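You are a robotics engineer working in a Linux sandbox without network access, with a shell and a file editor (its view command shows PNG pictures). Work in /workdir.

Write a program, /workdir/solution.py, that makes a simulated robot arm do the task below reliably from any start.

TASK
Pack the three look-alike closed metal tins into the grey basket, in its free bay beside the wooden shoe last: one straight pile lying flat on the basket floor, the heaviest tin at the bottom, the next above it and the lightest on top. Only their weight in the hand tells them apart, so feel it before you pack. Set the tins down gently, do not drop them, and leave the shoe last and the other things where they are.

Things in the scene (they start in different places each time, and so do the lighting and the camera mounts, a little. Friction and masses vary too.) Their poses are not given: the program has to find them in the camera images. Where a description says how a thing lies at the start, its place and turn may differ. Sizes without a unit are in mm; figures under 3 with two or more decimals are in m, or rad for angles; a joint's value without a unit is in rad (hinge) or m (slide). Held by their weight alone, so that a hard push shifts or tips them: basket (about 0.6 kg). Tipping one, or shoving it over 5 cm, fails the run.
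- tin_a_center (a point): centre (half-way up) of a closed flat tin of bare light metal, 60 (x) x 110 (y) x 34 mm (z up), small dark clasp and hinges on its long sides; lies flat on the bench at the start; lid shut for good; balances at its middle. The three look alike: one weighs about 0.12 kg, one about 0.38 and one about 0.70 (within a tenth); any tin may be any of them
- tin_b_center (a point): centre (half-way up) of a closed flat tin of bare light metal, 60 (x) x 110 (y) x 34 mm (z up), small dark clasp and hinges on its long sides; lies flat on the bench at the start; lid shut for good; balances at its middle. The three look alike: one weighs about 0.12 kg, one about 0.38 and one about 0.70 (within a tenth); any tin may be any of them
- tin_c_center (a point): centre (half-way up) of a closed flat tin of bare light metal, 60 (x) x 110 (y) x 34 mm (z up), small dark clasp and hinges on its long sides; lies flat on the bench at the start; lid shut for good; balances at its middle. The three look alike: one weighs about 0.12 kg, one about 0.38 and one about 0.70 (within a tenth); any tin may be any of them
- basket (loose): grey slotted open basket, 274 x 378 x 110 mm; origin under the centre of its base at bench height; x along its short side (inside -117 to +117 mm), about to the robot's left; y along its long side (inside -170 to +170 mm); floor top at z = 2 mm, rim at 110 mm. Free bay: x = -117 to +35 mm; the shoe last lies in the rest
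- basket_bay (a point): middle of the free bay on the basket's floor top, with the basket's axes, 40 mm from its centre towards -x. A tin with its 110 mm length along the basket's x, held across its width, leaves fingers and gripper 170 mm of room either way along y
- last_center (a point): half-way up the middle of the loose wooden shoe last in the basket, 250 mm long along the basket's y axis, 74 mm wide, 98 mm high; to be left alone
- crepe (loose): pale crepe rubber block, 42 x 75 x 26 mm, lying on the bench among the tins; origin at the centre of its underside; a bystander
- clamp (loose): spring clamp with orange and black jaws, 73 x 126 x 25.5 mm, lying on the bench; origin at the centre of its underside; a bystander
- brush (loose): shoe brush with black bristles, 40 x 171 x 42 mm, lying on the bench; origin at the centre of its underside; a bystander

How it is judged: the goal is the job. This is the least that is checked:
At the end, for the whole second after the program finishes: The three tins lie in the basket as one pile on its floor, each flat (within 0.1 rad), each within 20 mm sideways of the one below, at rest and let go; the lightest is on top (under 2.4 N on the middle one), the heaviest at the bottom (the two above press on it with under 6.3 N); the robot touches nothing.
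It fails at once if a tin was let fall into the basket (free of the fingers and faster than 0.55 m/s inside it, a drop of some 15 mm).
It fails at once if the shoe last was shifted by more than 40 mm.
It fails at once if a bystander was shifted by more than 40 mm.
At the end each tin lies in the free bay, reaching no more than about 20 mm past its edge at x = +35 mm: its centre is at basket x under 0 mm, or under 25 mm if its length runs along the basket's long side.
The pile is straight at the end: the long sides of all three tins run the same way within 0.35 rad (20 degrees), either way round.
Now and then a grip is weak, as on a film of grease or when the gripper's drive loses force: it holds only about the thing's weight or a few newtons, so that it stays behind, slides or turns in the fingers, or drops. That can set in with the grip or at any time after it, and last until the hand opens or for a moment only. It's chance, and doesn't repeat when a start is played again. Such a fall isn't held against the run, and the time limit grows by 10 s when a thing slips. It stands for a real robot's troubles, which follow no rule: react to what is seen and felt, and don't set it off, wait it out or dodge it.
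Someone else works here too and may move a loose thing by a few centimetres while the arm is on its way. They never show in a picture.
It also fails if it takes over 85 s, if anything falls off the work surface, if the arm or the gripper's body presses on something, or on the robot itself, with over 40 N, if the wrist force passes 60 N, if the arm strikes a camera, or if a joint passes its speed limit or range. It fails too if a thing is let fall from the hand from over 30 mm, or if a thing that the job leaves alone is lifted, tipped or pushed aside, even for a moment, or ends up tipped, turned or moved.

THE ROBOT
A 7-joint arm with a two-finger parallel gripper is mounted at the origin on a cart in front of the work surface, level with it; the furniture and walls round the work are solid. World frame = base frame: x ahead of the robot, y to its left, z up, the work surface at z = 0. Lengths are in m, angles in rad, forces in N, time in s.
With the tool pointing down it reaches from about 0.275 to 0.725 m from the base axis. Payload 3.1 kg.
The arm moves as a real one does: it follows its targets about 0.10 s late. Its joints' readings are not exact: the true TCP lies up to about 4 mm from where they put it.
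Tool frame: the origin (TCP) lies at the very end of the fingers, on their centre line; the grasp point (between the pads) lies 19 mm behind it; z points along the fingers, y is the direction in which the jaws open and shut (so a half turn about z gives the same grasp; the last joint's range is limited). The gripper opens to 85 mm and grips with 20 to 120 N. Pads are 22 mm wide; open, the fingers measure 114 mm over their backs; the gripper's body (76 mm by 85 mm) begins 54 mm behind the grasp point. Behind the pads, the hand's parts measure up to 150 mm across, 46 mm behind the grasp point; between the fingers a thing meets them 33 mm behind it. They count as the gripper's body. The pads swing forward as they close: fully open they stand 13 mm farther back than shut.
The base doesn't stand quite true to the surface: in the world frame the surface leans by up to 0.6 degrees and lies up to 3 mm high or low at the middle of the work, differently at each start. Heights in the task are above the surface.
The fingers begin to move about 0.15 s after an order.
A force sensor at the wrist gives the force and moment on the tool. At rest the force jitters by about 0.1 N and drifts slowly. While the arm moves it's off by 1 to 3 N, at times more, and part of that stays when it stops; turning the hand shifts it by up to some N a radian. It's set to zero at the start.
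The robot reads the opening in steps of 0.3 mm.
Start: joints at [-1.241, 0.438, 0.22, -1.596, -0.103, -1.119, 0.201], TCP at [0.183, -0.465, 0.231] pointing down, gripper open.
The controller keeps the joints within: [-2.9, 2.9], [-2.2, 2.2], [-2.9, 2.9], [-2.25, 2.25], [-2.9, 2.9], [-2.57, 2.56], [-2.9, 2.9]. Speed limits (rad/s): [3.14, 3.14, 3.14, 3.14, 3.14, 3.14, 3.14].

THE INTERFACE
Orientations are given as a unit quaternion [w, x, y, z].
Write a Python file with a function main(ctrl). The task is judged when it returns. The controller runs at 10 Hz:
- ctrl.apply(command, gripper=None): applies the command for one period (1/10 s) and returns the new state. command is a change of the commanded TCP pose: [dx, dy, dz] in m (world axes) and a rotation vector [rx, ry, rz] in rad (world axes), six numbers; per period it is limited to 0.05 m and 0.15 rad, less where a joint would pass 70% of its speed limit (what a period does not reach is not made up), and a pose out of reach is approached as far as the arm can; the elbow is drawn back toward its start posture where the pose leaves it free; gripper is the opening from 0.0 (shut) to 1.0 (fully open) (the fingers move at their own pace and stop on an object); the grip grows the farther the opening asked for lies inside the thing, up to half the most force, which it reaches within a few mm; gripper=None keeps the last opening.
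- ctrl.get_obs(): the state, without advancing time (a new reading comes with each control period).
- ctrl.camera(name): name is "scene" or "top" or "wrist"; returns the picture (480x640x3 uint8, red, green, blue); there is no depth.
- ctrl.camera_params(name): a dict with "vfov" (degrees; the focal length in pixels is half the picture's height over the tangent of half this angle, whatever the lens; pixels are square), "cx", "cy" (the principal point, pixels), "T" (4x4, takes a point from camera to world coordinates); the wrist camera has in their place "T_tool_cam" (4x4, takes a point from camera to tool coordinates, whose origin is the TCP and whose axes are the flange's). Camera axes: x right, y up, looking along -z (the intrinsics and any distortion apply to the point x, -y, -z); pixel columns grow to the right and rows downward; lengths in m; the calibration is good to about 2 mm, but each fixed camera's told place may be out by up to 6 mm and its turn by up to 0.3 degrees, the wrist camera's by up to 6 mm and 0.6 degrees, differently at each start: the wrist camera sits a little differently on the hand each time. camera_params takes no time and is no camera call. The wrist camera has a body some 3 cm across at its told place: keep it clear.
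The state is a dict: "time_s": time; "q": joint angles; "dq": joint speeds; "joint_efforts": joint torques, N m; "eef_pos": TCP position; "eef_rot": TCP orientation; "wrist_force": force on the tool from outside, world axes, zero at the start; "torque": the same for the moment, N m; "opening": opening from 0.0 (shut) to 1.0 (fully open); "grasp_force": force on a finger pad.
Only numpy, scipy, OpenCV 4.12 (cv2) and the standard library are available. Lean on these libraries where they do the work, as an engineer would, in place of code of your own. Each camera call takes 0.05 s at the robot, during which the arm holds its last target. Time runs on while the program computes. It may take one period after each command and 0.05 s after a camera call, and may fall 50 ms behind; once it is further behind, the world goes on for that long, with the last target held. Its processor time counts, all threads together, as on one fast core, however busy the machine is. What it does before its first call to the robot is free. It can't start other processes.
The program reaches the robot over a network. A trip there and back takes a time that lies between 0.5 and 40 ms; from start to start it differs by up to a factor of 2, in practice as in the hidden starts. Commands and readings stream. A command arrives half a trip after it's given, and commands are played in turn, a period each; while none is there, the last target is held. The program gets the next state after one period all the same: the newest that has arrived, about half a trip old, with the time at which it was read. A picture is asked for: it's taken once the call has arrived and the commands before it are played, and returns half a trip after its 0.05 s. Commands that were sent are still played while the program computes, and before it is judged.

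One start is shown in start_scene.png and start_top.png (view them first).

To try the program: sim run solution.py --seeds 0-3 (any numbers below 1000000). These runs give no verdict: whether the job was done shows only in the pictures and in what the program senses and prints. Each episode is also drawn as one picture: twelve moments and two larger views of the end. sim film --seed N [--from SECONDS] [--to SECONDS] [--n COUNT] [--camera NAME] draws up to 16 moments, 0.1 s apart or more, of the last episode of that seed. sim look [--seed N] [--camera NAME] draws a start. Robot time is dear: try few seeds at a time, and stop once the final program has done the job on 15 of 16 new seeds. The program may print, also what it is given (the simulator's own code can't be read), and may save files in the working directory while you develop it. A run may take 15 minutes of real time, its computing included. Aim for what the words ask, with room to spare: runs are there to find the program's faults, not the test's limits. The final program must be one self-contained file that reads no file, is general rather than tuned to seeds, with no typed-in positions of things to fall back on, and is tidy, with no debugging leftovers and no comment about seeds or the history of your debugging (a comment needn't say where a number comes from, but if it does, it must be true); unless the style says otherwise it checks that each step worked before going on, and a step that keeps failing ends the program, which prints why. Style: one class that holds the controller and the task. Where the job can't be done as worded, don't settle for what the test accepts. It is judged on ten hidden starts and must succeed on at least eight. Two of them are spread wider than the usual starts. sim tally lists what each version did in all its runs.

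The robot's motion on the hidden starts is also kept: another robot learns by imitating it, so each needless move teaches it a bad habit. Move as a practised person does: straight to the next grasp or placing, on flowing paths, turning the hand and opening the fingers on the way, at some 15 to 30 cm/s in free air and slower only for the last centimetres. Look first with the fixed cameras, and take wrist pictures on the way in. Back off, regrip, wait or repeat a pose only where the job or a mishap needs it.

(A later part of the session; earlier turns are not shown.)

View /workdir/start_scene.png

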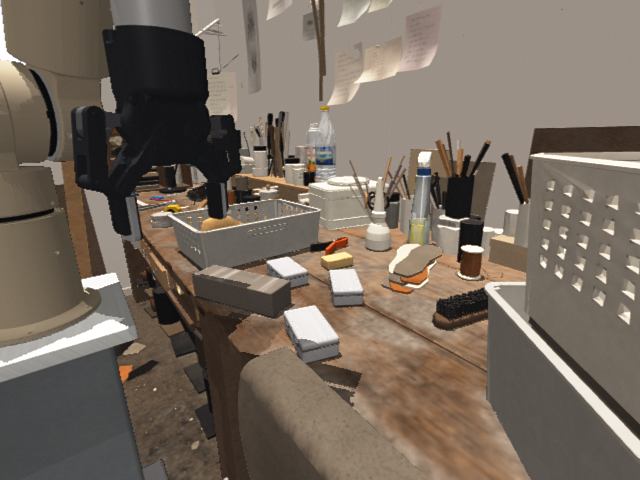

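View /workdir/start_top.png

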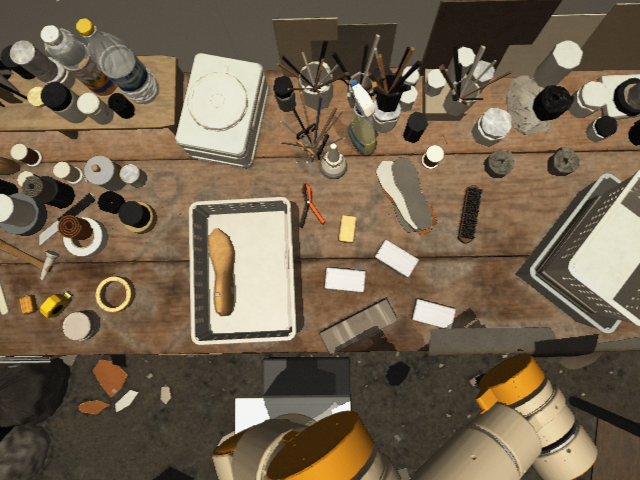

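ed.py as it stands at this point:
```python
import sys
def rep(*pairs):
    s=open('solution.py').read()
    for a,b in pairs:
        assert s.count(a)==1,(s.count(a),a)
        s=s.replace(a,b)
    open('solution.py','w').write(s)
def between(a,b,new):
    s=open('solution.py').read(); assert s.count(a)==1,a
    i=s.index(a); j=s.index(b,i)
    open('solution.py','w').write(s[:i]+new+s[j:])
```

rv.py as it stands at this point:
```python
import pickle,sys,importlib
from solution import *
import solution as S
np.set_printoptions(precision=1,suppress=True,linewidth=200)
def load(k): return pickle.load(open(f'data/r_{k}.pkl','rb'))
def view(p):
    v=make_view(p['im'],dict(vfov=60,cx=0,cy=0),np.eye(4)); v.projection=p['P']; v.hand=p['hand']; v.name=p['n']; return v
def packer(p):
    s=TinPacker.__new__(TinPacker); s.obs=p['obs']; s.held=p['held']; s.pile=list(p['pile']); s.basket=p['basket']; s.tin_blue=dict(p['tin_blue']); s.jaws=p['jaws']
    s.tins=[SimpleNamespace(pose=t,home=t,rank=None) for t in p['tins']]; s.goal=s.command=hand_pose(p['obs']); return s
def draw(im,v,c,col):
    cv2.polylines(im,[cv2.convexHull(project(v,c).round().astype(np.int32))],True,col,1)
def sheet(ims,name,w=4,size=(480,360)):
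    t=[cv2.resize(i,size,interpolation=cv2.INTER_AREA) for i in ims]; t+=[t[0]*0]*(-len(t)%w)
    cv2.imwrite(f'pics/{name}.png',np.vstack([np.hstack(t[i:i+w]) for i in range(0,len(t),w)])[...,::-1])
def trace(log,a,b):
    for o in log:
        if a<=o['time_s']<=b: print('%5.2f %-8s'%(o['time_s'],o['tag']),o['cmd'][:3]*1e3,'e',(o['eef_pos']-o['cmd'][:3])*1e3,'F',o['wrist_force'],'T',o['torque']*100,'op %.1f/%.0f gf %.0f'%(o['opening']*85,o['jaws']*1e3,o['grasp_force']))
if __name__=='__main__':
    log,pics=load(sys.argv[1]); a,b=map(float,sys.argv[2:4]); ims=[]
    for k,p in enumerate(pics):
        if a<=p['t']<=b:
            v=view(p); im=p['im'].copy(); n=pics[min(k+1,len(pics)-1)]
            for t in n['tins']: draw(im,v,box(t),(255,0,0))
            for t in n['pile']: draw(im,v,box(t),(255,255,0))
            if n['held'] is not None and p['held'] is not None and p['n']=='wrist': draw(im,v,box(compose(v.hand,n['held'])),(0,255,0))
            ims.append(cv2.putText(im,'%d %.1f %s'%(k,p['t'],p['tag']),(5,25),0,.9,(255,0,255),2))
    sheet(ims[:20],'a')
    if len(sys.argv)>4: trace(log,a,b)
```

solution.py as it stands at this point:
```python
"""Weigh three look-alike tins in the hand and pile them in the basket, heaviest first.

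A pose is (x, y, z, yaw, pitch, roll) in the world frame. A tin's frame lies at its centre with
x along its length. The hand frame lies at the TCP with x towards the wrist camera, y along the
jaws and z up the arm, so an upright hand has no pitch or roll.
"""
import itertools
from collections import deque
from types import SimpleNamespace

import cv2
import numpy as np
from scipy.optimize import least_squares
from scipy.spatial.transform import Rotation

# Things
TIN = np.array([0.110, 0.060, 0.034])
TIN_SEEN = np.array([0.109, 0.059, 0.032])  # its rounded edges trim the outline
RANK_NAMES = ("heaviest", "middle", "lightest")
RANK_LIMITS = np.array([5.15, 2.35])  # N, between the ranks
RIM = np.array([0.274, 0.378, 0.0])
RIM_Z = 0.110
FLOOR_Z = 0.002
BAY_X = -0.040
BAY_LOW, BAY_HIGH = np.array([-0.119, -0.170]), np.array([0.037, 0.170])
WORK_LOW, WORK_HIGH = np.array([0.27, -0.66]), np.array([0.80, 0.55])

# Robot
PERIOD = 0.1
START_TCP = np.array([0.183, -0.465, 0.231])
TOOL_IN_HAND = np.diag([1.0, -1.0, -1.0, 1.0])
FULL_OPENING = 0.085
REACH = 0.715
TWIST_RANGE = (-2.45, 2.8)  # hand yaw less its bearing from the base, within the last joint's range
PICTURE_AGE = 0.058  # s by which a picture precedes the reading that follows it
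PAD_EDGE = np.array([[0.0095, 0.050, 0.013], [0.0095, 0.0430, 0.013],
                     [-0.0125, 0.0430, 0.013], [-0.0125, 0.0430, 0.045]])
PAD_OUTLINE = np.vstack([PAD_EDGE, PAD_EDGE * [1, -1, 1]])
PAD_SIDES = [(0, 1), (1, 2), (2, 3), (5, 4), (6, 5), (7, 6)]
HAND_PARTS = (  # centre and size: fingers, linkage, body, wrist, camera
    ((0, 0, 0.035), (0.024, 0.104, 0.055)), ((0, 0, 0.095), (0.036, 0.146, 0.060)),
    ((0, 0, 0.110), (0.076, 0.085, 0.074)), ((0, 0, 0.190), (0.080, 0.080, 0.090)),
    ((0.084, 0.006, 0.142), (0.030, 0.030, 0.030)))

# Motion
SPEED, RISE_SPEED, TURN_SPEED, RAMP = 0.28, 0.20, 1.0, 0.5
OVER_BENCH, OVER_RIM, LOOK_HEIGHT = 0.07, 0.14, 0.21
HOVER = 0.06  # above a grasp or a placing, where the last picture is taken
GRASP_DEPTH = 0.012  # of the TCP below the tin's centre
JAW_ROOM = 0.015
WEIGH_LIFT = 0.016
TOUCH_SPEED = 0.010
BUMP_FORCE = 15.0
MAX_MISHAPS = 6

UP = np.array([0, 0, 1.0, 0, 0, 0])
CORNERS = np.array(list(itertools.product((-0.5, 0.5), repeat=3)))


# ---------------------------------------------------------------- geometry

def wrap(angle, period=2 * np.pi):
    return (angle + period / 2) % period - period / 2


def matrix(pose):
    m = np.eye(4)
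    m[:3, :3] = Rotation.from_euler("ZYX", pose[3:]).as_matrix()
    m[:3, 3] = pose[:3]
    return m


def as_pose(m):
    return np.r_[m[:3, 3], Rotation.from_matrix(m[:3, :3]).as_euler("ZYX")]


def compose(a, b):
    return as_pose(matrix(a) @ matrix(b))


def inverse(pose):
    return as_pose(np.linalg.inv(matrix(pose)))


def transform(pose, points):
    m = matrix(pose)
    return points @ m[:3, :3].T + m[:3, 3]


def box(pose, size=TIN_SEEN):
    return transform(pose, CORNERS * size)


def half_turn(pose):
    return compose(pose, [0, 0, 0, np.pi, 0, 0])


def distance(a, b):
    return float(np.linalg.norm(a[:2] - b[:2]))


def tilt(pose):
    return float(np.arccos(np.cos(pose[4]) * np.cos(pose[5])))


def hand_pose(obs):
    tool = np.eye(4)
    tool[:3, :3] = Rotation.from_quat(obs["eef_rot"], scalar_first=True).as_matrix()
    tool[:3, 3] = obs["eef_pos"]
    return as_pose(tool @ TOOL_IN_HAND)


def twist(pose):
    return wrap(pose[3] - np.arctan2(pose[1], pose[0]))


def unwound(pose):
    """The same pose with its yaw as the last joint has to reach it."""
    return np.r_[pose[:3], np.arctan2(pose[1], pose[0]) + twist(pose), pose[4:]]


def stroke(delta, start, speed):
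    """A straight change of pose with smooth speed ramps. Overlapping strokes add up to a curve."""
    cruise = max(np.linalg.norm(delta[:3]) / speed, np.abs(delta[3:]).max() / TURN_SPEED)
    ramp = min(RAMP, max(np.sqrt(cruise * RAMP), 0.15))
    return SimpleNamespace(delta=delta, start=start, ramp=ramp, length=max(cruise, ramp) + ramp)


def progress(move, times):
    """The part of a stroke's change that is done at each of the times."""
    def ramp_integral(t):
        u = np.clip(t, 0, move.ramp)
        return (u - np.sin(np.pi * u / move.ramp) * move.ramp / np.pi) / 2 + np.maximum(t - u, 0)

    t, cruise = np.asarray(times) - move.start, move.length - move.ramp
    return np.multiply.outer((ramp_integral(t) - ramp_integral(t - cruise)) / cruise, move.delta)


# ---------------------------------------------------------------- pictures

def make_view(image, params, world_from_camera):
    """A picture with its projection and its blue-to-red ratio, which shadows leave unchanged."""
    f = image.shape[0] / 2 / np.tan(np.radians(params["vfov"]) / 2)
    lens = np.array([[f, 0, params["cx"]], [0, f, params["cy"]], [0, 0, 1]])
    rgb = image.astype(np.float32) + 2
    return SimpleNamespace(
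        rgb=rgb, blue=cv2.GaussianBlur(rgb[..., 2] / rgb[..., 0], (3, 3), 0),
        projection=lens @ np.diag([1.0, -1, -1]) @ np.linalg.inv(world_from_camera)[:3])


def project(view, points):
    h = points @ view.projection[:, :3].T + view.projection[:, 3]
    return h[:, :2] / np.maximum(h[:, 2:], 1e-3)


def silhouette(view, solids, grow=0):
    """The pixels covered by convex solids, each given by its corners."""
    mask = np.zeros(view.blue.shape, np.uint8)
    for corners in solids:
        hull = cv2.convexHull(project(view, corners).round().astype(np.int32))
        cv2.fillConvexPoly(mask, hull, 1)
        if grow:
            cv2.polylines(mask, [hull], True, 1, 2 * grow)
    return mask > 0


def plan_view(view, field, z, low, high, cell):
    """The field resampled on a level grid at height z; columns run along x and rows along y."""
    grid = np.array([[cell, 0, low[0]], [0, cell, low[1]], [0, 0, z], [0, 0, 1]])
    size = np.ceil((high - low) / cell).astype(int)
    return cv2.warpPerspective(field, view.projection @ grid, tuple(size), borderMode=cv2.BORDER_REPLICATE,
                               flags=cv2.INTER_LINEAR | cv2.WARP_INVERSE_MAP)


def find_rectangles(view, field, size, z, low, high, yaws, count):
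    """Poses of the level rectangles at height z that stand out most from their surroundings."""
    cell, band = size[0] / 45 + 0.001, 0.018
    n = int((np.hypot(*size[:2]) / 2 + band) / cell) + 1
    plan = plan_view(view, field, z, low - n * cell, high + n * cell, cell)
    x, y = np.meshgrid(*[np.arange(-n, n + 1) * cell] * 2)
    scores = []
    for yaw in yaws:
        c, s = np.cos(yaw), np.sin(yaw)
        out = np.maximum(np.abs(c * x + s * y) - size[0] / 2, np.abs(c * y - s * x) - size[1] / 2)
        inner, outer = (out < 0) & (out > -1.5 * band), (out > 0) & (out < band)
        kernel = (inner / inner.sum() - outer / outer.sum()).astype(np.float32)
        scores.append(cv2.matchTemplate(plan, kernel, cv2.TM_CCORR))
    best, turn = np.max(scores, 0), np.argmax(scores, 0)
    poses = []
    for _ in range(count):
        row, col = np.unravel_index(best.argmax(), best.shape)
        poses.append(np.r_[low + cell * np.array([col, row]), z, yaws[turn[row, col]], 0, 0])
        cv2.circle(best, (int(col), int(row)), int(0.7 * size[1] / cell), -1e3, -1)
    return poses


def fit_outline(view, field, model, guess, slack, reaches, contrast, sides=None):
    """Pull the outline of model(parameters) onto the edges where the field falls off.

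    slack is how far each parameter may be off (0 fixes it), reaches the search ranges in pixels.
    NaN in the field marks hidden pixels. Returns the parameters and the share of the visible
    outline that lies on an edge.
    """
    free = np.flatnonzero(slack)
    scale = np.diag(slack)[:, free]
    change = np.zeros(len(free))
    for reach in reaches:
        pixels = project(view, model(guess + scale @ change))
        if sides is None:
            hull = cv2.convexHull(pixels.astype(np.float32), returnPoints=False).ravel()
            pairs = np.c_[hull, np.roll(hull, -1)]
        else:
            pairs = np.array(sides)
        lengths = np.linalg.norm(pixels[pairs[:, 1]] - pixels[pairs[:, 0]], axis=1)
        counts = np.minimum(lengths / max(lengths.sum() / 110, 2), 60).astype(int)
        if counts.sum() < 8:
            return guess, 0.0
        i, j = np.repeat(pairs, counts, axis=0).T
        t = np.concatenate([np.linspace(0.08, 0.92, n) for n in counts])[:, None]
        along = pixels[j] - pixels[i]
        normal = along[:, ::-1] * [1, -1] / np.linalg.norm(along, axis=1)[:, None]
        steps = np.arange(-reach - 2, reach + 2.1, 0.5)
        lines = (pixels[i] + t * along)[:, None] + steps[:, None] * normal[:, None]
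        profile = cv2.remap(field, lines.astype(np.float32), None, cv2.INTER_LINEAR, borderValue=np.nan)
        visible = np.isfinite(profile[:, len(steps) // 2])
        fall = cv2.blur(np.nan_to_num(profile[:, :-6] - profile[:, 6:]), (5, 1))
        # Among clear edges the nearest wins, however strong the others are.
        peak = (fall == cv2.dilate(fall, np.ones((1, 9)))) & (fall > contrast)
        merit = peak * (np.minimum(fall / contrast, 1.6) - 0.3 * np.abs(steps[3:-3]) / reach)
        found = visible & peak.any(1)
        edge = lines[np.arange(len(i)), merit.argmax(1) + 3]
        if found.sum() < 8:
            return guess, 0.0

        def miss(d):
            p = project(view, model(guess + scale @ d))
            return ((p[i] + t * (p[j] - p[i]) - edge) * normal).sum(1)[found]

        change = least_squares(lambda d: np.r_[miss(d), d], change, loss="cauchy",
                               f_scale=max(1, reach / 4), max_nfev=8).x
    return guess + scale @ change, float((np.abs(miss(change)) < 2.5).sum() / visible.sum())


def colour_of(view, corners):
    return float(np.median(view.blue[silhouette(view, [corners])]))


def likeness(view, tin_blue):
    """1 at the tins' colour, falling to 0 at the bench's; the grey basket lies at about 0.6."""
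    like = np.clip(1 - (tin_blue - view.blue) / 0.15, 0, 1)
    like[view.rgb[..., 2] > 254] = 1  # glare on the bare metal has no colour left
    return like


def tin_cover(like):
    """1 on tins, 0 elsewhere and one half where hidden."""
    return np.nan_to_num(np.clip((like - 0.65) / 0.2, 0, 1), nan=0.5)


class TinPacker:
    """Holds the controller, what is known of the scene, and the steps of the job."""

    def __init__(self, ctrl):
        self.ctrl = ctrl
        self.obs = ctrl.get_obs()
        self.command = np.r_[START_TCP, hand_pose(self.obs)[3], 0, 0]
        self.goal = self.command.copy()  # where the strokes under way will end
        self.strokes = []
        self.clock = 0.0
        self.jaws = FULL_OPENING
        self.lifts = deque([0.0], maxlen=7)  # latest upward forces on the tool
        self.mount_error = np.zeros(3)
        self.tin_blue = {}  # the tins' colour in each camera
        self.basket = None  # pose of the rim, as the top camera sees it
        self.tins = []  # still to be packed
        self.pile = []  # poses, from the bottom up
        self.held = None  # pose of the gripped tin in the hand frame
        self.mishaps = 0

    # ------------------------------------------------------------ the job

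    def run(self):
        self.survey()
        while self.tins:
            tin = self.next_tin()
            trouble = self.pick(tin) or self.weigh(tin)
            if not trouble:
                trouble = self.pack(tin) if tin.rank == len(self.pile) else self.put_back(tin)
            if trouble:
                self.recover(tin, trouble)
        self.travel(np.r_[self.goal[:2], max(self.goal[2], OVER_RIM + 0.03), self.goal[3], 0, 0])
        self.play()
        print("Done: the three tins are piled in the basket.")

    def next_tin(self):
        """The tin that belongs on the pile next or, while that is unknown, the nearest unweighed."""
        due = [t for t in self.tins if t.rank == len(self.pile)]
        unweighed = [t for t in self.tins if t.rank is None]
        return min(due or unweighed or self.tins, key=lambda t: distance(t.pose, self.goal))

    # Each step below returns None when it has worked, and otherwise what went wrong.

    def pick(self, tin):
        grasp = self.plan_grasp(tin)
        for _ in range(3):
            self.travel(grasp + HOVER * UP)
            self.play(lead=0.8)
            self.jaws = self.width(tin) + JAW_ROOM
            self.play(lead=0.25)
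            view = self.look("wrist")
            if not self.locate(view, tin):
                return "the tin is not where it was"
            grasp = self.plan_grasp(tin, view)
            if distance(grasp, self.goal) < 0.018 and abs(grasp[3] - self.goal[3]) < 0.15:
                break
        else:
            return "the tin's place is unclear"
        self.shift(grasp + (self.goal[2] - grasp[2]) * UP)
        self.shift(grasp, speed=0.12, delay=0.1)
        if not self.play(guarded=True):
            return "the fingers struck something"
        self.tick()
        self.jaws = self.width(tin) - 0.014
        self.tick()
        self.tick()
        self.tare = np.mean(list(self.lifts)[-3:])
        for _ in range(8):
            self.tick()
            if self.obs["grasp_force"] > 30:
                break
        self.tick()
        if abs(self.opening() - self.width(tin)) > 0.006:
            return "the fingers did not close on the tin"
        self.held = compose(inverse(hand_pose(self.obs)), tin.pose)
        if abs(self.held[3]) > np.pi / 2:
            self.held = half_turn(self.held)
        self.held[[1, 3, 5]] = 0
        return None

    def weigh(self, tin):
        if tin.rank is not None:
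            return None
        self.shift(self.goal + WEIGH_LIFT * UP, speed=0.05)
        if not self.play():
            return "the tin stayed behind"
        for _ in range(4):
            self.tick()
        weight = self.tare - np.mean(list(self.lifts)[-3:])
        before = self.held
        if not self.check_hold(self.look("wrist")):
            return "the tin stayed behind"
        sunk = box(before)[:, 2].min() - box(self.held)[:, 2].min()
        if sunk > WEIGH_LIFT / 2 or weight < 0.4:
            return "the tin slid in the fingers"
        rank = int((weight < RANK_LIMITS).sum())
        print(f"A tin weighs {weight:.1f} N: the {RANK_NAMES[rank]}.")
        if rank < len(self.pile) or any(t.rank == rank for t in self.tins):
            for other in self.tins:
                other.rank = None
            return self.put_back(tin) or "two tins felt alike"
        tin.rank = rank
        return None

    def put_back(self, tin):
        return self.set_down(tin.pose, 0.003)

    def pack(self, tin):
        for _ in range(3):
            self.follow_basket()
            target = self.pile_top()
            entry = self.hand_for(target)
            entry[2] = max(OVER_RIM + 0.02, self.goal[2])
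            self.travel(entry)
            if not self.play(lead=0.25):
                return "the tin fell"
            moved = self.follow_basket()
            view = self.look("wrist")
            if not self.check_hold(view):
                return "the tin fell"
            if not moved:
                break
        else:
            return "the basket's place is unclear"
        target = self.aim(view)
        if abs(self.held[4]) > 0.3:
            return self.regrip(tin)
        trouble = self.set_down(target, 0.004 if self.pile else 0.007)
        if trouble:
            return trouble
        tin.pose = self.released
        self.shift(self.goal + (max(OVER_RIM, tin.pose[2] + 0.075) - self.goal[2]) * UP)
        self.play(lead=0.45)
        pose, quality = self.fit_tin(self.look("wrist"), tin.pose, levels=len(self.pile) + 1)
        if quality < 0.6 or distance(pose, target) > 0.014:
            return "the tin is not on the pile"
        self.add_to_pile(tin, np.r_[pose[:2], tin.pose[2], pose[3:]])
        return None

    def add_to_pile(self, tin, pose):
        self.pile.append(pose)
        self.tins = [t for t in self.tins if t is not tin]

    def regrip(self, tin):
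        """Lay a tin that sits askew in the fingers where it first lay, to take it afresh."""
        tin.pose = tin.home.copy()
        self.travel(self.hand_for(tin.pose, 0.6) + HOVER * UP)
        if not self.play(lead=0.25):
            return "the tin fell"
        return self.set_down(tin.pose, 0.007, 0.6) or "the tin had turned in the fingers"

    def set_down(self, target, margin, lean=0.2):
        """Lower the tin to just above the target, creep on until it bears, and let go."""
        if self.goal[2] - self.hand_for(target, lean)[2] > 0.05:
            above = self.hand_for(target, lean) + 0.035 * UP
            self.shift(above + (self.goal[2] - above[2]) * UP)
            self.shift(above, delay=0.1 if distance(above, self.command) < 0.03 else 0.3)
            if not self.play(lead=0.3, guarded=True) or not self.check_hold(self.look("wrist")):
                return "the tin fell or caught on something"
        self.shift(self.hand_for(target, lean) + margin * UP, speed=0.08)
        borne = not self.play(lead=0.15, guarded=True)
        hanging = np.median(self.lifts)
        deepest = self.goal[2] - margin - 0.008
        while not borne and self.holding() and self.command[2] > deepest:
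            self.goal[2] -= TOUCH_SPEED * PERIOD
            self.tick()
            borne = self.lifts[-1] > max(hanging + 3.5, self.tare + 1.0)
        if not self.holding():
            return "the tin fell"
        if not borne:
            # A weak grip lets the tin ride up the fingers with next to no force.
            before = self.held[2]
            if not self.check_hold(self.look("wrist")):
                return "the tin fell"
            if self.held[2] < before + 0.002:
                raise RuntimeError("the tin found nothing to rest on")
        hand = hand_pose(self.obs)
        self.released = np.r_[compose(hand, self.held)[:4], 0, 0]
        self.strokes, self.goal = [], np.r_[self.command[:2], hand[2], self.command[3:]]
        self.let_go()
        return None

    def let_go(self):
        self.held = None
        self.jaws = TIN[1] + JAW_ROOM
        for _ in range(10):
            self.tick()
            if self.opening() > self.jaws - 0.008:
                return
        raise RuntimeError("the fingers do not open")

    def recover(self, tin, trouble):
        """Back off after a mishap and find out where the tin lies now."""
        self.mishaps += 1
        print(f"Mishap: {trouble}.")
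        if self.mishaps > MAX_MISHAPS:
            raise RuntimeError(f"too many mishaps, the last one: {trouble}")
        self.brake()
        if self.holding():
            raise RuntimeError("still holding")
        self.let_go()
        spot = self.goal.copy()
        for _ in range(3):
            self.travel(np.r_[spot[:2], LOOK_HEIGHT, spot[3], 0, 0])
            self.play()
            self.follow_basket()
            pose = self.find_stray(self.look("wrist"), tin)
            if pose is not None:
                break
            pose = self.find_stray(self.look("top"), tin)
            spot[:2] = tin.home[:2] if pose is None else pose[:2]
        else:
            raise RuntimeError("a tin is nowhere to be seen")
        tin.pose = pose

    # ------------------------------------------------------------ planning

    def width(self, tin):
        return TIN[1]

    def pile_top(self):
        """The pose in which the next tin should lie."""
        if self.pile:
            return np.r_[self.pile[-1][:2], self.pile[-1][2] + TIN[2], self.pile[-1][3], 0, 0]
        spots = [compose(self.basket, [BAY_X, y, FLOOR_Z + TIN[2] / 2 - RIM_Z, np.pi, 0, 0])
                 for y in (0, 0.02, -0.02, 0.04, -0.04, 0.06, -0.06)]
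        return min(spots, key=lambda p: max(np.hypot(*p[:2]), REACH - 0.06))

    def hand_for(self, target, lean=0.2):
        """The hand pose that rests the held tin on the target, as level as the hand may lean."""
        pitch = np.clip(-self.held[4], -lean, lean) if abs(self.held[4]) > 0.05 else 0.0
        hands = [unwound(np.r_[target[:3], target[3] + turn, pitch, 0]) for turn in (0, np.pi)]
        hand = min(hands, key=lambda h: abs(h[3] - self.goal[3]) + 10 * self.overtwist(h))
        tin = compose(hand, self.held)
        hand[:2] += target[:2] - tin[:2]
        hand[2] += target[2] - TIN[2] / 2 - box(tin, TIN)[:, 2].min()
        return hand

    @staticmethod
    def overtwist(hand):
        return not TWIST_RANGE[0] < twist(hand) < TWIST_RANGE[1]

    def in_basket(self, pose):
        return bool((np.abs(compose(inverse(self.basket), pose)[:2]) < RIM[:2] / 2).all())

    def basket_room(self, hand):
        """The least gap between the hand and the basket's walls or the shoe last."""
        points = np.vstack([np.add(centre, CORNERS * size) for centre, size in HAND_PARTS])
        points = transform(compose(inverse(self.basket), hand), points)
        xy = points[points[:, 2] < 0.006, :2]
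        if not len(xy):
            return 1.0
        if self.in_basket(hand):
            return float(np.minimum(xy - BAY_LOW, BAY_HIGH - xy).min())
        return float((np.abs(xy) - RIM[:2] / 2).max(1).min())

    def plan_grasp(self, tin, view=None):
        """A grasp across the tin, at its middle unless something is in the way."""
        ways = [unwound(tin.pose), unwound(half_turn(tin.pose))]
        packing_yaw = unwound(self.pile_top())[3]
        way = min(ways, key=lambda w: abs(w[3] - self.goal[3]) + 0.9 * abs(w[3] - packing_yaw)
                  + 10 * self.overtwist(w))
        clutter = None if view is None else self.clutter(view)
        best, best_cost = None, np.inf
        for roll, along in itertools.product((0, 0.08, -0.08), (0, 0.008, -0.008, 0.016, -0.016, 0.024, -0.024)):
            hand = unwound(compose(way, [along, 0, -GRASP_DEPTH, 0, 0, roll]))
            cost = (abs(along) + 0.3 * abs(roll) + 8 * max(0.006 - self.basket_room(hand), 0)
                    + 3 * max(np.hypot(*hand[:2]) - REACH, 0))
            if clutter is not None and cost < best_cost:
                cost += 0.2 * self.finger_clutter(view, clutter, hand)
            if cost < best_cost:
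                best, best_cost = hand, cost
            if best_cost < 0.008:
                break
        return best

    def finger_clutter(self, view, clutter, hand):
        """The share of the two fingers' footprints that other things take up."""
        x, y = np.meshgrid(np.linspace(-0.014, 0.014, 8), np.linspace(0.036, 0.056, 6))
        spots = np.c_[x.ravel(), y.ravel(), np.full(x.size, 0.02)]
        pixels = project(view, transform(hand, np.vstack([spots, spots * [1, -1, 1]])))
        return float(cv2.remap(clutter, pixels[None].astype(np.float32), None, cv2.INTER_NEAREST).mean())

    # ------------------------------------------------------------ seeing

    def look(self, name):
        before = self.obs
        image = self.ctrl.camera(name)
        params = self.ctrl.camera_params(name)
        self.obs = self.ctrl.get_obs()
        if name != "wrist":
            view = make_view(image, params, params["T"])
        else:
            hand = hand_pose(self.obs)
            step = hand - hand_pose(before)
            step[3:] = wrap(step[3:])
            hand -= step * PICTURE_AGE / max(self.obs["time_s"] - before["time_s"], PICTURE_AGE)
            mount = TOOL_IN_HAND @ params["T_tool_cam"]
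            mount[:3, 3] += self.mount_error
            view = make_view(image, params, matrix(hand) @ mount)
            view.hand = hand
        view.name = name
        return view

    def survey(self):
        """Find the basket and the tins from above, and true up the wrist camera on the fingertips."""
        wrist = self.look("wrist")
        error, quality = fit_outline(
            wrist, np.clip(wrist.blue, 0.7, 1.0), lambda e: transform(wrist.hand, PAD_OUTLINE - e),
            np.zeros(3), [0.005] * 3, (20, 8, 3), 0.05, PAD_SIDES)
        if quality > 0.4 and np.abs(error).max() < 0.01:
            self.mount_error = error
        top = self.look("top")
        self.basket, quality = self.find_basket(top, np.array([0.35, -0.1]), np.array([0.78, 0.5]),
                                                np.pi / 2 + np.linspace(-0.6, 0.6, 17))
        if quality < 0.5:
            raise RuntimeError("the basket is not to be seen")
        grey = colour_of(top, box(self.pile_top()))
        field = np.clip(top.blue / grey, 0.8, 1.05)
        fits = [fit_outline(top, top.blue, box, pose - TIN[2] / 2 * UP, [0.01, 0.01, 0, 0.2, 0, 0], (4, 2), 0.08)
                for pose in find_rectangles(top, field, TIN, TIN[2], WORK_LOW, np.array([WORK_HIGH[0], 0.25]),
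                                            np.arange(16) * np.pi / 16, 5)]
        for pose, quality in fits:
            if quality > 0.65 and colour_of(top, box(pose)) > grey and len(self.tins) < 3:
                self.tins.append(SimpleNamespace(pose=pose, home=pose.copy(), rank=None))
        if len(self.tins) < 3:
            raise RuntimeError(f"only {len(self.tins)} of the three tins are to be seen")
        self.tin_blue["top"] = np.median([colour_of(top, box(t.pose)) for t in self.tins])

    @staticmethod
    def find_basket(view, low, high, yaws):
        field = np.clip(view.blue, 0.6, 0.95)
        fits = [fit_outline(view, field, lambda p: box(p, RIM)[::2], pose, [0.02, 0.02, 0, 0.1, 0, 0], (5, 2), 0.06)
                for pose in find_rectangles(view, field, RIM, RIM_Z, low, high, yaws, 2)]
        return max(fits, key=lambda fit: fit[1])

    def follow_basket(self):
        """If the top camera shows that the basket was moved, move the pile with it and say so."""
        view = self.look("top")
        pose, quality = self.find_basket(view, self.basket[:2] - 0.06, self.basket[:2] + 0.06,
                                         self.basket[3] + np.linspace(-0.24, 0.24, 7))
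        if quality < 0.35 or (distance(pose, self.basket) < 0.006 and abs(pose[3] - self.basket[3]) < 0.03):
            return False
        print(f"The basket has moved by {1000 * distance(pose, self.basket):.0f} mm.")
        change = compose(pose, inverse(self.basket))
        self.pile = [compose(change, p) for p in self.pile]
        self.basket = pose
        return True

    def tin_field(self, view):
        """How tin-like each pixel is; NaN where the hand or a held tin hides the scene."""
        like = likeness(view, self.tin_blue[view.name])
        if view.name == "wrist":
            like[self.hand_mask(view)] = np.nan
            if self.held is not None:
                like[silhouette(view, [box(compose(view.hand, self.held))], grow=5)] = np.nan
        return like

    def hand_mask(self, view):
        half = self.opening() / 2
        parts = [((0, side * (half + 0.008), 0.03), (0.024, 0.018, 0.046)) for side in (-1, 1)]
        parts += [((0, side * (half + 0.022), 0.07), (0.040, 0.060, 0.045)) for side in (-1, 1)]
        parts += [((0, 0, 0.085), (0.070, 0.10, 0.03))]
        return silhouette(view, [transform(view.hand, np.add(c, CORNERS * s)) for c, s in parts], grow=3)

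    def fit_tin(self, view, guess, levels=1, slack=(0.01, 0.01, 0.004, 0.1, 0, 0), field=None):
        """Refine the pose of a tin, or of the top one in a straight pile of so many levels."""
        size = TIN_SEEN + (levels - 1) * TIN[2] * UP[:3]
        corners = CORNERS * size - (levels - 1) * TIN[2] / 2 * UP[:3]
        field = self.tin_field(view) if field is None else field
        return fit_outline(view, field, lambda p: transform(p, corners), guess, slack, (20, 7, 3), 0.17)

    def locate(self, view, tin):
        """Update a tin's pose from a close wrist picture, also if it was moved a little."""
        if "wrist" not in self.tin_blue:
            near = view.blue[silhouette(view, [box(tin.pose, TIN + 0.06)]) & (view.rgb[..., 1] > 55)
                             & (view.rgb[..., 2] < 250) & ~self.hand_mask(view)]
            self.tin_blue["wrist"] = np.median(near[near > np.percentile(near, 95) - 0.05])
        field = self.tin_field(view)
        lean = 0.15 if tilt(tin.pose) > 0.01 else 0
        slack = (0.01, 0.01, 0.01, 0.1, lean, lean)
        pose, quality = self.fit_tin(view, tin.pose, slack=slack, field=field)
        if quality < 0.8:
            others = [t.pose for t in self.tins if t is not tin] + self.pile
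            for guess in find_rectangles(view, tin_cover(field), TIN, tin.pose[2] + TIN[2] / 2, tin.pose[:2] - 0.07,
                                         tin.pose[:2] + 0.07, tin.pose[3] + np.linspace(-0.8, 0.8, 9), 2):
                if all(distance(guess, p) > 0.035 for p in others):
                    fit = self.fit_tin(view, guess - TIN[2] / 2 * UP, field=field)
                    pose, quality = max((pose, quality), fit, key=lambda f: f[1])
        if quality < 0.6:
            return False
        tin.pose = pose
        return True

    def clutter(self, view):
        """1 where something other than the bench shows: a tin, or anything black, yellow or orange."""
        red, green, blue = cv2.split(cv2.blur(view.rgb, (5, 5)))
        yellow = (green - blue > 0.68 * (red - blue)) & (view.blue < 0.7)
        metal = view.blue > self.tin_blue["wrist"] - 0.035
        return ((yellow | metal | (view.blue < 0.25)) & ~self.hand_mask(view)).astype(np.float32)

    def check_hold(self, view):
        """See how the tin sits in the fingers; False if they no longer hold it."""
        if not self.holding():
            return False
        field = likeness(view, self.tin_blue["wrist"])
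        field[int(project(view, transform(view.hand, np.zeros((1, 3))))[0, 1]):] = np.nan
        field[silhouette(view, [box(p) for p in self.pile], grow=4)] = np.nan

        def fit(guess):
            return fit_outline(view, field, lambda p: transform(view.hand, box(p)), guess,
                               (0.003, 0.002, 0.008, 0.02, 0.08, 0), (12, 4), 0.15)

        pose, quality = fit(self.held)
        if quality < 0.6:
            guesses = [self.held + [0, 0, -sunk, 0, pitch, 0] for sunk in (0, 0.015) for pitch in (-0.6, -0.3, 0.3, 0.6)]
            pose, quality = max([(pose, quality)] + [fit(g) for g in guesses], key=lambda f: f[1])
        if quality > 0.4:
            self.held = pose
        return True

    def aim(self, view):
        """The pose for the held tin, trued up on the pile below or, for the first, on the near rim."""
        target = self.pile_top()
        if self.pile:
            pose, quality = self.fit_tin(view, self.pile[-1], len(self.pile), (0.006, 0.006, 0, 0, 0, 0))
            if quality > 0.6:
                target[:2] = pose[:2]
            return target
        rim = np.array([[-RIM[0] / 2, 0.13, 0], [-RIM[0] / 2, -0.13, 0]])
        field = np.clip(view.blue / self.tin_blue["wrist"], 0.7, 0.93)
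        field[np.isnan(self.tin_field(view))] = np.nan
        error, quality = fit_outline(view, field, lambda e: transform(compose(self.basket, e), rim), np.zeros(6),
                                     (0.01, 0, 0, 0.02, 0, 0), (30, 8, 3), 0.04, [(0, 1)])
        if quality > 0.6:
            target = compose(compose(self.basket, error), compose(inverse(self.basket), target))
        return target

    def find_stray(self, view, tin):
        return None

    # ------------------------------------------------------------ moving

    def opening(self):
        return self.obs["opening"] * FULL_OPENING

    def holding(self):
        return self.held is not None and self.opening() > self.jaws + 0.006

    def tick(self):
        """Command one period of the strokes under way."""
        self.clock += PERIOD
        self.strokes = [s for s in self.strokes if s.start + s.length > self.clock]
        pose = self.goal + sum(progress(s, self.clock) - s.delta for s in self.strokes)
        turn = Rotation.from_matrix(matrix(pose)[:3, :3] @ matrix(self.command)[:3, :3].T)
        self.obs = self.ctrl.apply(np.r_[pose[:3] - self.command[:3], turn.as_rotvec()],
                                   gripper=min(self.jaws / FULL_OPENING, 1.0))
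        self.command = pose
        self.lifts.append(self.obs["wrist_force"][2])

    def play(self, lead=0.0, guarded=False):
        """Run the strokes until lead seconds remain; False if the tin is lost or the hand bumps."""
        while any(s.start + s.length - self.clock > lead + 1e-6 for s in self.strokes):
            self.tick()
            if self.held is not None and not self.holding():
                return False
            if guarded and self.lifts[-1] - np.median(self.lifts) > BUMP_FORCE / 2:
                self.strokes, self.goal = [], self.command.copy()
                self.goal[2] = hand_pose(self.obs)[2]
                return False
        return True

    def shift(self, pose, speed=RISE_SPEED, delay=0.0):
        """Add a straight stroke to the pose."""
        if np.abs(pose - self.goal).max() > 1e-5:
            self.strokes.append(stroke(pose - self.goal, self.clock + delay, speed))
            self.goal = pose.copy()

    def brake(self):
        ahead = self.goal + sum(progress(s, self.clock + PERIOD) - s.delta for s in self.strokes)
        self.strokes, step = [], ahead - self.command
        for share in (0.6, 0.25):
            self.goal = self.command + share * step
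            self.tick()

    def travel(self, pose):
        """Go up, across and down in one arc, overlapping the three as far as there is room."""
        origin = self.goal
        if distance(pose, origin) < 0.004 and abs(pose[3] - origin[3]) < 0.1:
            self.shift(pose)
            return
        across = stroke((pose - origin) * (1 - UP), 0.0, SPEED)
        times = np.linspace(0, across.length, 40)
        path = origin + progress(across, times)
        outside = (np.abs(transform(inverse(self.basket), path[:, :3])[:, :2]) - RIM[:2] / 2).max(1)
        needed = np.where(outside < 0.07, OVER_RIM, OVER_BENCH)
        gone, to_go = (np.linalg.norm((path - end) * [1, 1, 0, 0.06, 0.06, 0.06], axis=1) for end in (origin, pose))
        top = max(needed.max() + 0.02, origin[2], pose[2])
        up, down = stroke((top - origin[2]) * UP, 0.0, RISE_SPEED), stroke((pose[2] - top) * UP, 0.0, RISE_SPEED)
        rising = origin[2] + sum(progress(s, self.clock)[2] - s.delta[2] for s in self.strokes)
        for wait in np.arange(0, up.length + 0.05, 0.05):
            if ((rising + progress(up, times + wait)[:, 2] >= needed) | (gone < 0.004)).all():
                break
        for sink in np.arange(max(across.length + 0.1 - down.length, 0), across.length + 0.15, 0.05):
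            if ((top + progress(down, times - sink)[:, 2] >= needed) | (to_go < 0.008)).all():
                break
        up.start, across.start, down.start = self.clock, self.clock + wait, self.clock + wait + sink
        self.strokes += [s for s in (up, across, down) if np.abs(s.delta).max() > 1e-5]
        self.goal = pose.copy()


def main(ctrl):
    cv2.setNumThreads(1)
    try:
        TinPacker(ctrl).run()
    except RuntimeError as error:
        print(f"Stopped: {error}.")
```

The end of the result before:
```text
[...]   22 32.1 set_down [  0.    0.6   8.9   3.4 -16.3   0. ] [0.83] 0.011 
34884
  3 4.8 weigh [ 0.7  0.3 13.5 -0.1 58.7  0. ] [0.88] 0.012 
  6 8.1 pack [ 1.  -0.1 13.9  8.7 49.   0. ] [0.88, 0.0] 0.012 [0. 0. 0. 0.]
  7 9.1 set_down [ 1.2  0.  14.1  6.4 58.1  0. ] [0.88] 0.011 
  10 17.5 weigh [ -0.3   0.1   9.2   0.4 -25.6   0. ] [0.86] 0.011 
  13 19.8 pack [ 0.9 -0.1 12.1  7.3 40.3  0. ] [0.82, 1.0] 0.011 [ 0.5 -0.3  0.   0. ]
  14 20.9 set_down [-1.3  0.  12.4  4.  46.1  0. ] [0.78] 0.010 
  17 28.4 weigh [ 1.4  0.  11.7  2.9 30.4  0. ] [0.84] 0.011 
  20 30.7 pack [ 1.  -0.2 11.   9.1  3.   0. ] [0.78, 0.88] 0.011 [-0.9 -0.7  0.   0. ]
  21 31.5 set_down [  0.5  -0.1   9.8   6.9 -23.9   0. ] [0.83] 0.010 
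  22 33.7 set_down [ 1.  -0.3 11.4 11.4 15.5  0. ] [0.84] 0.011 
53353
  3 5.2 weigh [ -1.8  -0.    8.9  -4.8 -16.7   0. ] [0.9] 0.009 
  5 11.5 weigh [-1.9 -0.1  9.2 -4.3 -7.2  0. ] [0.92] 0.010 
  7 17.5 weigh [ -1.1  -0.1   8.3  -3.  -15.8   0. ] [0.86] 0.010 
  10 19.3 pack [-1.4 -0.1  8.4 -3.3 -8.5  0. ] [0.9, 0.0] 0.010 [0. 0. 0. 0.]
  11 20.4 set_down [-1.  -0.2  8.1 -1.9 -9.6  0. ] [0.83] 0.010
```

```bash
cd /workdir; cat > e2.py <<'E'
from ed import *
rep(("import least_squares","import least_squares, minimize"),
("[[-RIM[0] / 2, 0.13, 0], [-RIM[0] / 2, -0.13, 0]]","[[-RIM[0] / 2, -0.13, 0], [-RIM[0] / 2, 0.13, 0]]"),
('''        if quality > 0.4:
            self.held = pose
''','''        if quality > 0.4 and (abs(pose[2] - self.held[2]) > 0.005 or abs(pose[4] - self.held[4]) > 0.12):
            self.held = pose
'''),
('''        if sunk > WEIGH_LIFT / 2 or weight < 0.4:
            return "the tin slid in the fingers"
''','''        if sunk > 0.6 * WEIGH_LIFT or weight < 0.4:
            return self.put_back(tin) or "the tin slid in the fingers"
'''))
between('''    def pick(self, tin):''','''    def weigh''','''    def pick(self, tin):
        grasp = self.plan_grasp(tin)
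        for _ in range(3):
            self.travel(compose(grasp, HOVER * UP))
            self.play(lead=0.8)
            self.jaws = TIN[1] + JAW_ROOM
            self.play(lead=0.25)
            view = self.look("wrist")
            if not self.locate(view, tin):
                return "the tin is not where it was"
            grasp = self.plan_grasp(tin, view)
            change = compose(inverse(self.goal), compose(grasp, HOVER * UP))
            if np.hypot(*change[:2]) < 0.018 and np.abs(change[3:]).max() < 0.15:
                break
        else:
            return "the tin's place is unclear"
        cramped = self.finger_clutter(view, self.clutter(view), grasp) > 0.15 or self.basket_room(grasp) < 0.002
        self.shift(unwound(compose(grasp, HOVER * UP)))
        self.shift(grasp, speed=0.02 if cramped else 0.12, delay=0.1)
        if not self.play(lead=0.1, guarded=True):
            return "the fingers struck something"
        # Close in stages: pads that snap shut would slam the tin against the bench.
        for inside in (-0.004, -0.001, 0.002):
            self.jaws = TIN[1] - inside
            self.tick()
        self.tare = np.median(list(self.lifts)[-3:])
        for inside in (0.005, 0.014, 0.014):
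            self.jaws = TIN[1] - inside
            self.tick()
        if abs(self.opening() - TIN[1]) > 0.006:
            return "the fingers did not close on the tin"
        self.held = compose(inverse(hand_pose(self.obs)), tin.pose)
        if abs(self.held[3]) > np.pi / 2:
            self.held = as_pose(matrix(self.held) @ matrix([0, 0, 0, np.pi, 0, 0]))
        self.held[[1, 3, 5]] = 0
        return None

''')
rep(("as_pose(matrix(self.held) @ matrix([0, 0, 0, np.pi, 0, 0]))","half_turn(self.held)"),
('''    def width(self, tin):
        return TIN[1]

''',''))
between('''        self.brake()
''','''    # ------------------------------------------------------------ planning''','''        self.brake()
        if self.holding():
            self.regrip(tin)
            self.brake()
        spot = self.goal.copy()
        just_missed = distance(spot, tin.pose) < 0.03 and spot[2] < tin.pose[2] + 0.05 and not self.in_basket(spot)
        self.let_go()
        if just_missed and not tin.missed:
            tin.missed = True
            return
        tin.missed = False
        for _ in range(4):
            spot[:2] *= min(1, (REACH - 0.05) / np.hypot(*spot[:2]))
            self.travel(unwound(np.r_[spot[:2], LOOK_HEIGHT, spot[3], 0, 0]))
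            self.play()
            self.tick()
            self.follow_basket()
            pose = self.find_stray(self.look("wrist"), tin)
            if pose is not None and distance(pose, spot) < 0.09:
                break
            if pose is None:
                pose = self.find_stray(self.look("top"), tin)
            spot[:2] = tin.home[:2] if pose is None else pose[:2]
        else:
            raise RuntimeError("a tin is nowhere to be seen")
        tin.pose = pose
        if tin.rank == len(self.pile) and self.fits_pile(pose):
            self.add_to_pile(tin, pose)
        elif tilt(pose) > 1.0:
            raise RuntimeError("a tin stands on edge")

    def fits_pile(self, pose):
        """Whether a tin that came to rest by itself already lies as the next one should."""
        target = self.pile_top()
        straight = abs(wrap(pose[3] - (self.pile[0] if self.pile else target)[3], np.pi)) < 0.15
        if tilt(pose) > 0.05 or abs(pose[2] - target[2]) > 0.01 or not straight:
            return False
        if self.pile:
            return distance(pose, target) < 0.010
        x, y = compose(inverse(self.basket), pose)[:2]
        return abs(x - BAY_X) < 0.015 and abs(y) < 0.07

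''')
between('''        best, best_cost = None''','''    def finger_clutter''','''        pitches = (way[4], way[4] / 2, 0) if abs(way[4]) > 0.05 else (way[4],)
        rolls = way[5] + np.array([0, 0.08, -0.08, 0.25, -0.25])
        best, best_cost = None, np.inf
        for roll, pitch, along in itertools.product(rolls, pitches, (0, 0.008, -0.008, 0.016, -0.016, 0.024, -0.024)):
            middle = np.r_[transform(way, np.array([along, 0, 0])), way[3], pitch, roll]
            hand = compose(middle, -GRASP_DEPTH * UP)
            tips = transform(hand, CORNERS * (0.022, 0.09, 0) + (0, 0, 0.006))
            hand = unwound(compose(hand, max(0.006 - tips[:, 2].min(), 0) * UP))
            cost = (abs(along) + 0.3 * abs(roll - way[5]) + 0.05 * abs(pitch - way[4])
                    + 8 * max(0.006 - self.basket_room(hand), 0) + 3 * max(np.hypot(*hand[:2]) - REACH, 0))
            if clutter is not None and cost < best_cost:
                cost += 0.2 * self.finger_clutter(view, clutter, hand)
            if cost < best_cost:
                best, best_cost = hand, cost
            if best_cost < 0.008:
                break
        return best

''')
between('''        lean = 0.15 if tilt''','''        if quality < 0.8:''','''        if tilt(tin.pose) > 0.01 or self.in_basket(tin.pose):
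            pose = self.find_stray(view, tin, [tin.pose])
            tin.pose = tin.pose if pose is None else pose
            return pose is not None
        pose, quality = self.fit_tin(view, tin.pose, slack=(0.01, 0.01, 0.01, 0.1, 0, 0), field=field)
''')
rep(('''        tin.pose = pose
        return True

    def clutter''','''        tin.pose = pose
        if pose[2] < TIN[2]:
            tin.home = pose.copy()
        return True

    def clutter'''),
("home=pose.copy(), rank=None)","home=pose.copy(), rank=None, missed=False)"))
between('''    def find_stray''','''    # ------------------------------------------------------------ moving''','''    def find_stray(self, view, tin, guesses=None):
        """The pose, in any attitude, that best explains the tin-coloured pixels the other tins leave."""
        others = [t.pose for t in self.tins if t is not tin] + self.pile
        field = self.tin_field(view)
        bench = np.c_[list(itertools.product(*zip(WORK_LOW, WORK_HIGH))), np.zeros(4)]
        field[view.rgb.max(2) < 45] = np.minimum(field[view.rgb.max(2) < 45], 0)
        field[~silhouette(view, [bench])] = 0
        cover = tin_cover(cv2.blur(field, (3, 3)))
        gain = (2 * cover - 1) * ~silhouette(view, [box(p) for p in others], grow=1)
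        if guesses is None:
            guesses = [np.r_[p[:2], p[2] + TIN[2], p[3:]] for p in self.pile[-1:]]
            guesses += self.blob_guesses(view, gain > 0.2, others)
        fits = [fit_area(view, gain, guess, lean) for guess in guesses for lean in {tilt(guess) % (np.pi / 2) > 0.01, True}]
        if not fits:
            return None
        pose, score = max(fits, key=lambda fit: fit[1])
        area = silhouette(view, [box(pose)])
        return pose if cover[area].mean() > 0.7 and gain[area].sum() > 0.04 * area.sum() else None

    @staticmethod
    def blob_guesses(view, mask, others):
        """Ways in which a tin could rest where the largest blob of the mask is."""
        mask = cv2.morphologyEx(mask.astype(np.uint8), cv2.MORPH_OPEN, np.ones((7, 7)))
        contours = cv2.findContours(mask, cv2.RETR_EXTERNAL, cv2.CHAIN_APPROX_SIMPLE)[0]
        if not contours:
            return []
        to_level = np.linalg.inv(view.projection @ np.array([[1, 0, 0], [0, 1, 0], [0, 0, TIN[2]], [0, 0, 1]]))
        blob = cv2.perspectiveTransform(max(contours, key=cv2.contourArea).astype(np.float32), to_level)
        centre, (a, b), angle = cv2.minAreaRect(blob)
        yaw = np.radians(angle) + (np.pi / 2 if b > a else 0)
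        attitudes = [(0, 0, 0), (np.pi / 2, 0, 0), (0, 0, np.pi / 2), (0, 0.4, 0), (0, -0.4, 0), (0, 0, 0.6), (0, 0, -0.6),
                     (0, 1.0, 0), (0, -1.0, 0)]
        guesses = [np.r_[centre, 0, yaw + turn, pitch, roll] for turn, pitch, roll in attitudes]
        guesses = [g - box(g, TIN)[:, 2].min() * UP for g in guesses]
        return guesses + [guesses[0] + (p[2] + TIN[2] / 2) * UP for p in others if distance(p, guesses[0]) < 0.07]

''')
rep(('''def colour_of(''','''def fit_area(view, gain, guess, lean):
    """Move a tin until its silhouette takes in the most gain. Returns its pose and that gain.

    Without lean the tin keeps the attitude and about the height of the guess.
    """
    sums = np.pad(np.cumsum(gain, axis=1), ((0, 0), (1, 0)))
    rows = np.arange(0, gain.shape[0], 2)
    steps = np.diag([0.01, 0.01, 0.008 if lean else 0.003, 0.15, 0.2, 0.2])[:6 if lean else 4]

    def loss(change):
        pose = guess + change @ steps
        corners = box(pose)
        hull = cv2.convexHull(project(view, corners).astype(np.float32))[:, 0]
        a, b = hull, np.roll(hull, -1, axis=0)
        t = (rows[:, None] - a[:, 1]) / (b[:, 1] - a[:, 1] + 1e-6)
        cuts = np.where((t >= 0) & (t <= 1), a[:, 0] + t * (b[:, 0] - a[:, 0]), np.nan)
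        ends = np.nan_to_num([np.fmin.reduce(cuts, 1), np.fmax.reduce(cuts, 1)]) + 0.5
        left, right = map_coordinates(sums, [np.array([rows, rows]), ends], order=1, mode="nearest")
        stray = max(-corners[:, 2].min() - 0.003, 0) if lean else max(abs(pose[2] - guess[2]) - 0.004, 0)
        return -2 * (right - left).sum() + 3e5 * stray

    start = np.zeros(len(steps))
    simplex = np.vstack([start, np.eye(len(steps))])
    best = minimize(loss, start, method="Nelder-Mead",
                    options=dict(initial_simplex=simplex, xatol=0.05, fatol=5, maxfev=350))
    pose = guess + best.x @ steps
    pose[5] = wrap(pose[5], np.pi)
    # A resting attitude is preferred unless leaning explains clearly more.
    return pose, -best.fun - (0.025 * silhouette(view, [box(pose)]).sum() if lean else 0)


def colour_of('''),("from scipy.optimize","from scipy.ndimage import map_coordinates\nfrom scipy.optimize"))
E
python3 e2.py
cat > inj.py <<'E'
import random
_st=dict(n=0,plan=None,left=0)
def inject(s):
    c=s.ctrl
    if not isinstance(c,Proxy): s.ctrl=c=Proxy(c)
    if s.held is None: _st['plan']=None; return
    if s.tag in('pack','set_down') and s.command[2]>.05 and _st['n']<NDROP and not c.left:
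        if _st['plan'] is None: _st['plan']=random.uniform(*RANGE) if random.random()<PROB else -1
        x=compose(inverse(s.basket),s.command)[0]
        d=BAY_X-x+(s.command[2]-.16)*(1 if x>-.06 else 0)
        if s.goal[2]>.05 and s.in_basket(s.goal) and _st['plan']!=-1 and d<_st['plan']:
            c.left=3; _st['n']+=1; _st['plan']=-1; s.say('INJECT at basket x %.0f z %.0f'%(x*1e3,s.command[2]*1e3),'pile',len(s.pile))
class Proxy:
    def __init__(s,c): s.c=c; s.left=0
    def __getattr__(s,n): return getattr(s.c,n)
    def apply(s,cmd,gripper=None):
        if s.left:
            s.left-=1; o=dict(s.c.apply(cmd,gripper=.8))
            if s.left==0: o['opening']=.55
            return o
        return s.c.apply(cmd,gripper=gripper)
NDROP=2; PROB=.6; RANGE=(-.05,.3)
E
python3 - <<'E'
s=open('devtail.py').read()
s=s.replace("    def add_to_pile","""    def find_stray(s,v,t,g=None):
        r=super().find_stray(v,t,g); s.say('stray',v.name,None if r is None else compose(inverse(s.basket),r)*1e3+[0,0,110,0,0,0]); s.pics[-1]['found']=r
        return r
    def add_to_pile""")
open('devtail.py','w').write(s)
s=open('rv.py').read()
s=s.replace("            ims.append(","            if p.get('found') is not None: draw(im,v,box(p['found']),(0,0,255))\n            ims.append(")
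open('rv.py','w').write(s)
E
cat solution.py devtail.py > dev.py; sim run dev.py --seeds 1-6
```

```text
seed 1: ran (35.23 s, 0.07 s of it while the program computed)
  peaks (forces smoothed over 0.04 s; joint_speed as a share of its limit): {'wrist_N': 25.06, 'joint_speed': 0.37}
  printed:
    A tin weighs 6.4 N: the heaviest.
      [11.2] set down dz -2.4 peak 22
      [12.1] piled, in basket [  -40.5    -1.6   -93.4 -3124.5]
    A tin weighs 3.7 N: the middle.
      [22.2] set down dz 0.9 peak 14
      [22.8] piled, in basket [  -40.8    -3.2   -58.4 -3119.2]
    A tin weighs 0.9 N: the lightest.
      [32.8] set down dz -0.3 peak 18
      [33.4] piled, in basket [  -41.2    -1.3   -24.7 -3123.2]
    Done: the three tins are piled in the basket.
    key 34884 mount [ 1.  -3.7 -1.2]
seed 2: ran (42.63 s, 0.07 s of it while the program computed)
  peaks (forces smoothed over 0.04 s; joint_speed as a share of its limit): {'wrist_N': 27.74, 'joint_speed': 0.42}
  printed:
    A tin weighs 3.9 N: the middle.
      [6.3] set down dz 0.1 peak 12
    A tin weighs 1.3 N: the lightest.
      [12.1] set down dz 0.0 peak 9
    A tin weighs 6.6 N: the heaviest.
      [21.1] set down dz 1.1 peak 15
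      [22.0] piled, in basket [ -38.3   39.4  -89.9 3136.5]
      [28.8] hold True [-0.9 -0.2  5.2 -1.6 11.5  0. ] was [-0.5 11.8  0.1]
      [31.5] set down dz -2.6 peak 7
      [32.2] piled, in basket [ -38.4   39.9  -58.5 3128.4]
      [37.1] GRIP FORCE DROP 14.052179530262947 pack
      [40.2] set down dz 4.3 peak 11
      [40.8] piled, in basket [ -38.2   38.4  -20.2 3118.5]
    Done: the three tins are piled in the basket.
    key 53353 mount [3.4 0.9 0.3]
seed 3: ran (19.71 s, 0.73 s of it while the program computed)
  peaks (forces smoothed over 0.04 s; joint_speed as a share of its limit): {'wrist_N': 17.8, 'joint_speed': 0.29}
  printed:
    A tin weighs 0.9 N: the lightest.
      [6.0] set down dz 0.0 peak 13
    A tin weighs 6.7 N: the heaviest.
      [12.3] aim [0.7 9.5 0.  2.5]
      [15.4] set down dz -0.7 peak 17
    Mishap: the tin is not on the pile.
      [17.9] stray wrist [  -94.8    -0.1   248.6  1544.2  -537.1 -1238.2]
    Traceback (most recent call last):
      File "/workdir/dev.py", line 927, in main
        try: d.run()
             ~~~~~^^
      File "/workdir/dev.py", line 322, in run
        self.recover(tin, trouble)
        ~~~~~~~~~~~~^^^^^^^^^^^^^^
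      File "/workdir/dev.py", line 918, in g
        try: return f(s,*a,**k)
                    ~^^^^^^^^^^
      File "/workdir/dev.py", line 518, in recover
        raise RuntimeError("a tin stands on edge")
    RuntimeError: a tin stands on edge
    
    key 59515 mount [-1.7  0.5 -2.1]
seed 4: ran (38.49 s, 0.08 s of it while the program computed)
  peaks (forces smoothed over 0.04 s; joint_speed as a share of its limit): {'wrist_N': 24.84, 'joint_speed': 0.36}
  printed:
    A tin weighs 7.3 N: the heaviest.
      [10.3] set down dz 2.1 peak 17
      [11.1] piled, in basket [  -36.7    -1.1   -88.9 -3124.1]
    A tin weighs 0.9 N: the lightest.
      [18.1] set down dz -0.0 peak 14
    A tin weighs 3.4 N: the middle.
      [24.5] aim [-1.6 -6.5  0.   0. ]
      [27.2] set down dz -1.5 peak 20
      [27.9] piled, in basket [-42.3  -0.5 -56.5  11.2]
      [36.1] set down dz 1.6 peak 16
      [36.7] piled, in basket [-41.9   0.5 -20.9   8.9]
    Done: the three tins are piled in the basket.
    key 85942 mount [-1.9  0.5  3.3]
seed 5: ran (38.33 s, 0.07 s of it while the program computed)
  peaks (forces smoothed over 0.04 s; joint_speed as a share of its limit): {'wrist_N': 23.49, 'joint_speed': 0.38}
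  printed:
    A tin weighs 0.7 N: the lightest.
      [6.1] set down dz -0.0 peak 23
    A tin weighs 6.9 N: the heaviest.
      [15.6] set down dz 0.7 peak 19
      [16.5] piled, in basket [  -34.5    -0.6   -90.3 -3140.2]
      [20.1] GRIP FORCE DROP 29.097765237092972 weigh
    A tin weighs 3.7 N: the middle.
      [23.1] hold True [ 0.1 -0.1  5.6 -2.7  7.   0. ] was [-0.9 11.1  1.2]
      [25.9] set down dz -2.1 peak 17
      [26.6] piled, in basket [ -34.5    0.1  -58.4 3137.3]
      [35.9] set down dz 3.4 peak 16
      [36.5] piled, in basket [ -34.8   -0.3  -21.  3127.9]
    Done: the three tins are piled in the basket.
    key 97973 mount [-5.2  1.6  2.6]
seed 6: ran (38.74 s, 0.07 s of it while the program computed)
  peaks (forces smoothed over 0.04 s; joint_speed as a share of its limit): {'wrist_N': 25.58, 'joint_speed': 0.34}
  printed:
    A tin weighs 6.6 N: the heaviest.
      [7.9] aim [1.  6.9 0.  7.7]
      [10.3] set down dz 5.1 peak 20
      [11.1] piled, in basket [  -34.1    -0.9   -85.9 -3129.9]
    A tin weighs 1.2 N: the lightest.
      [17.6] set down dz -0.0 peak 19
    A tin weighs 3.7 N: the middle.
      [27.1] set down dz -1.6 peak 24
      [27.8] piled, in basket [  -33.9    -2.3   -53.5 -3129.6]
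      [36.4] set down dz 0.3 peak 23
      [36.9] piled, in basket [  -33.7    -4.    -19.1 -3121.4]
    Done: the three tins are piled in the basket.
    key 52846 mount [-1.5  2.2 -4. ]
seed 1 drawn, picture: /workdir/pics/film_27_1.png
seed 2 drawn, picture: /workdir/pics/film_27_2.png
seed 3 drawn, picture: /workdir/pics/film_27_3.png
seed 4 drawn, picture: /workdir/pics/film_27_4.png
seed 5 drawn, picture: /workdir/pics/film_27_5.png
seed 6 drawn, picture: /workdir/pics/film_27_6.png
6 run
```

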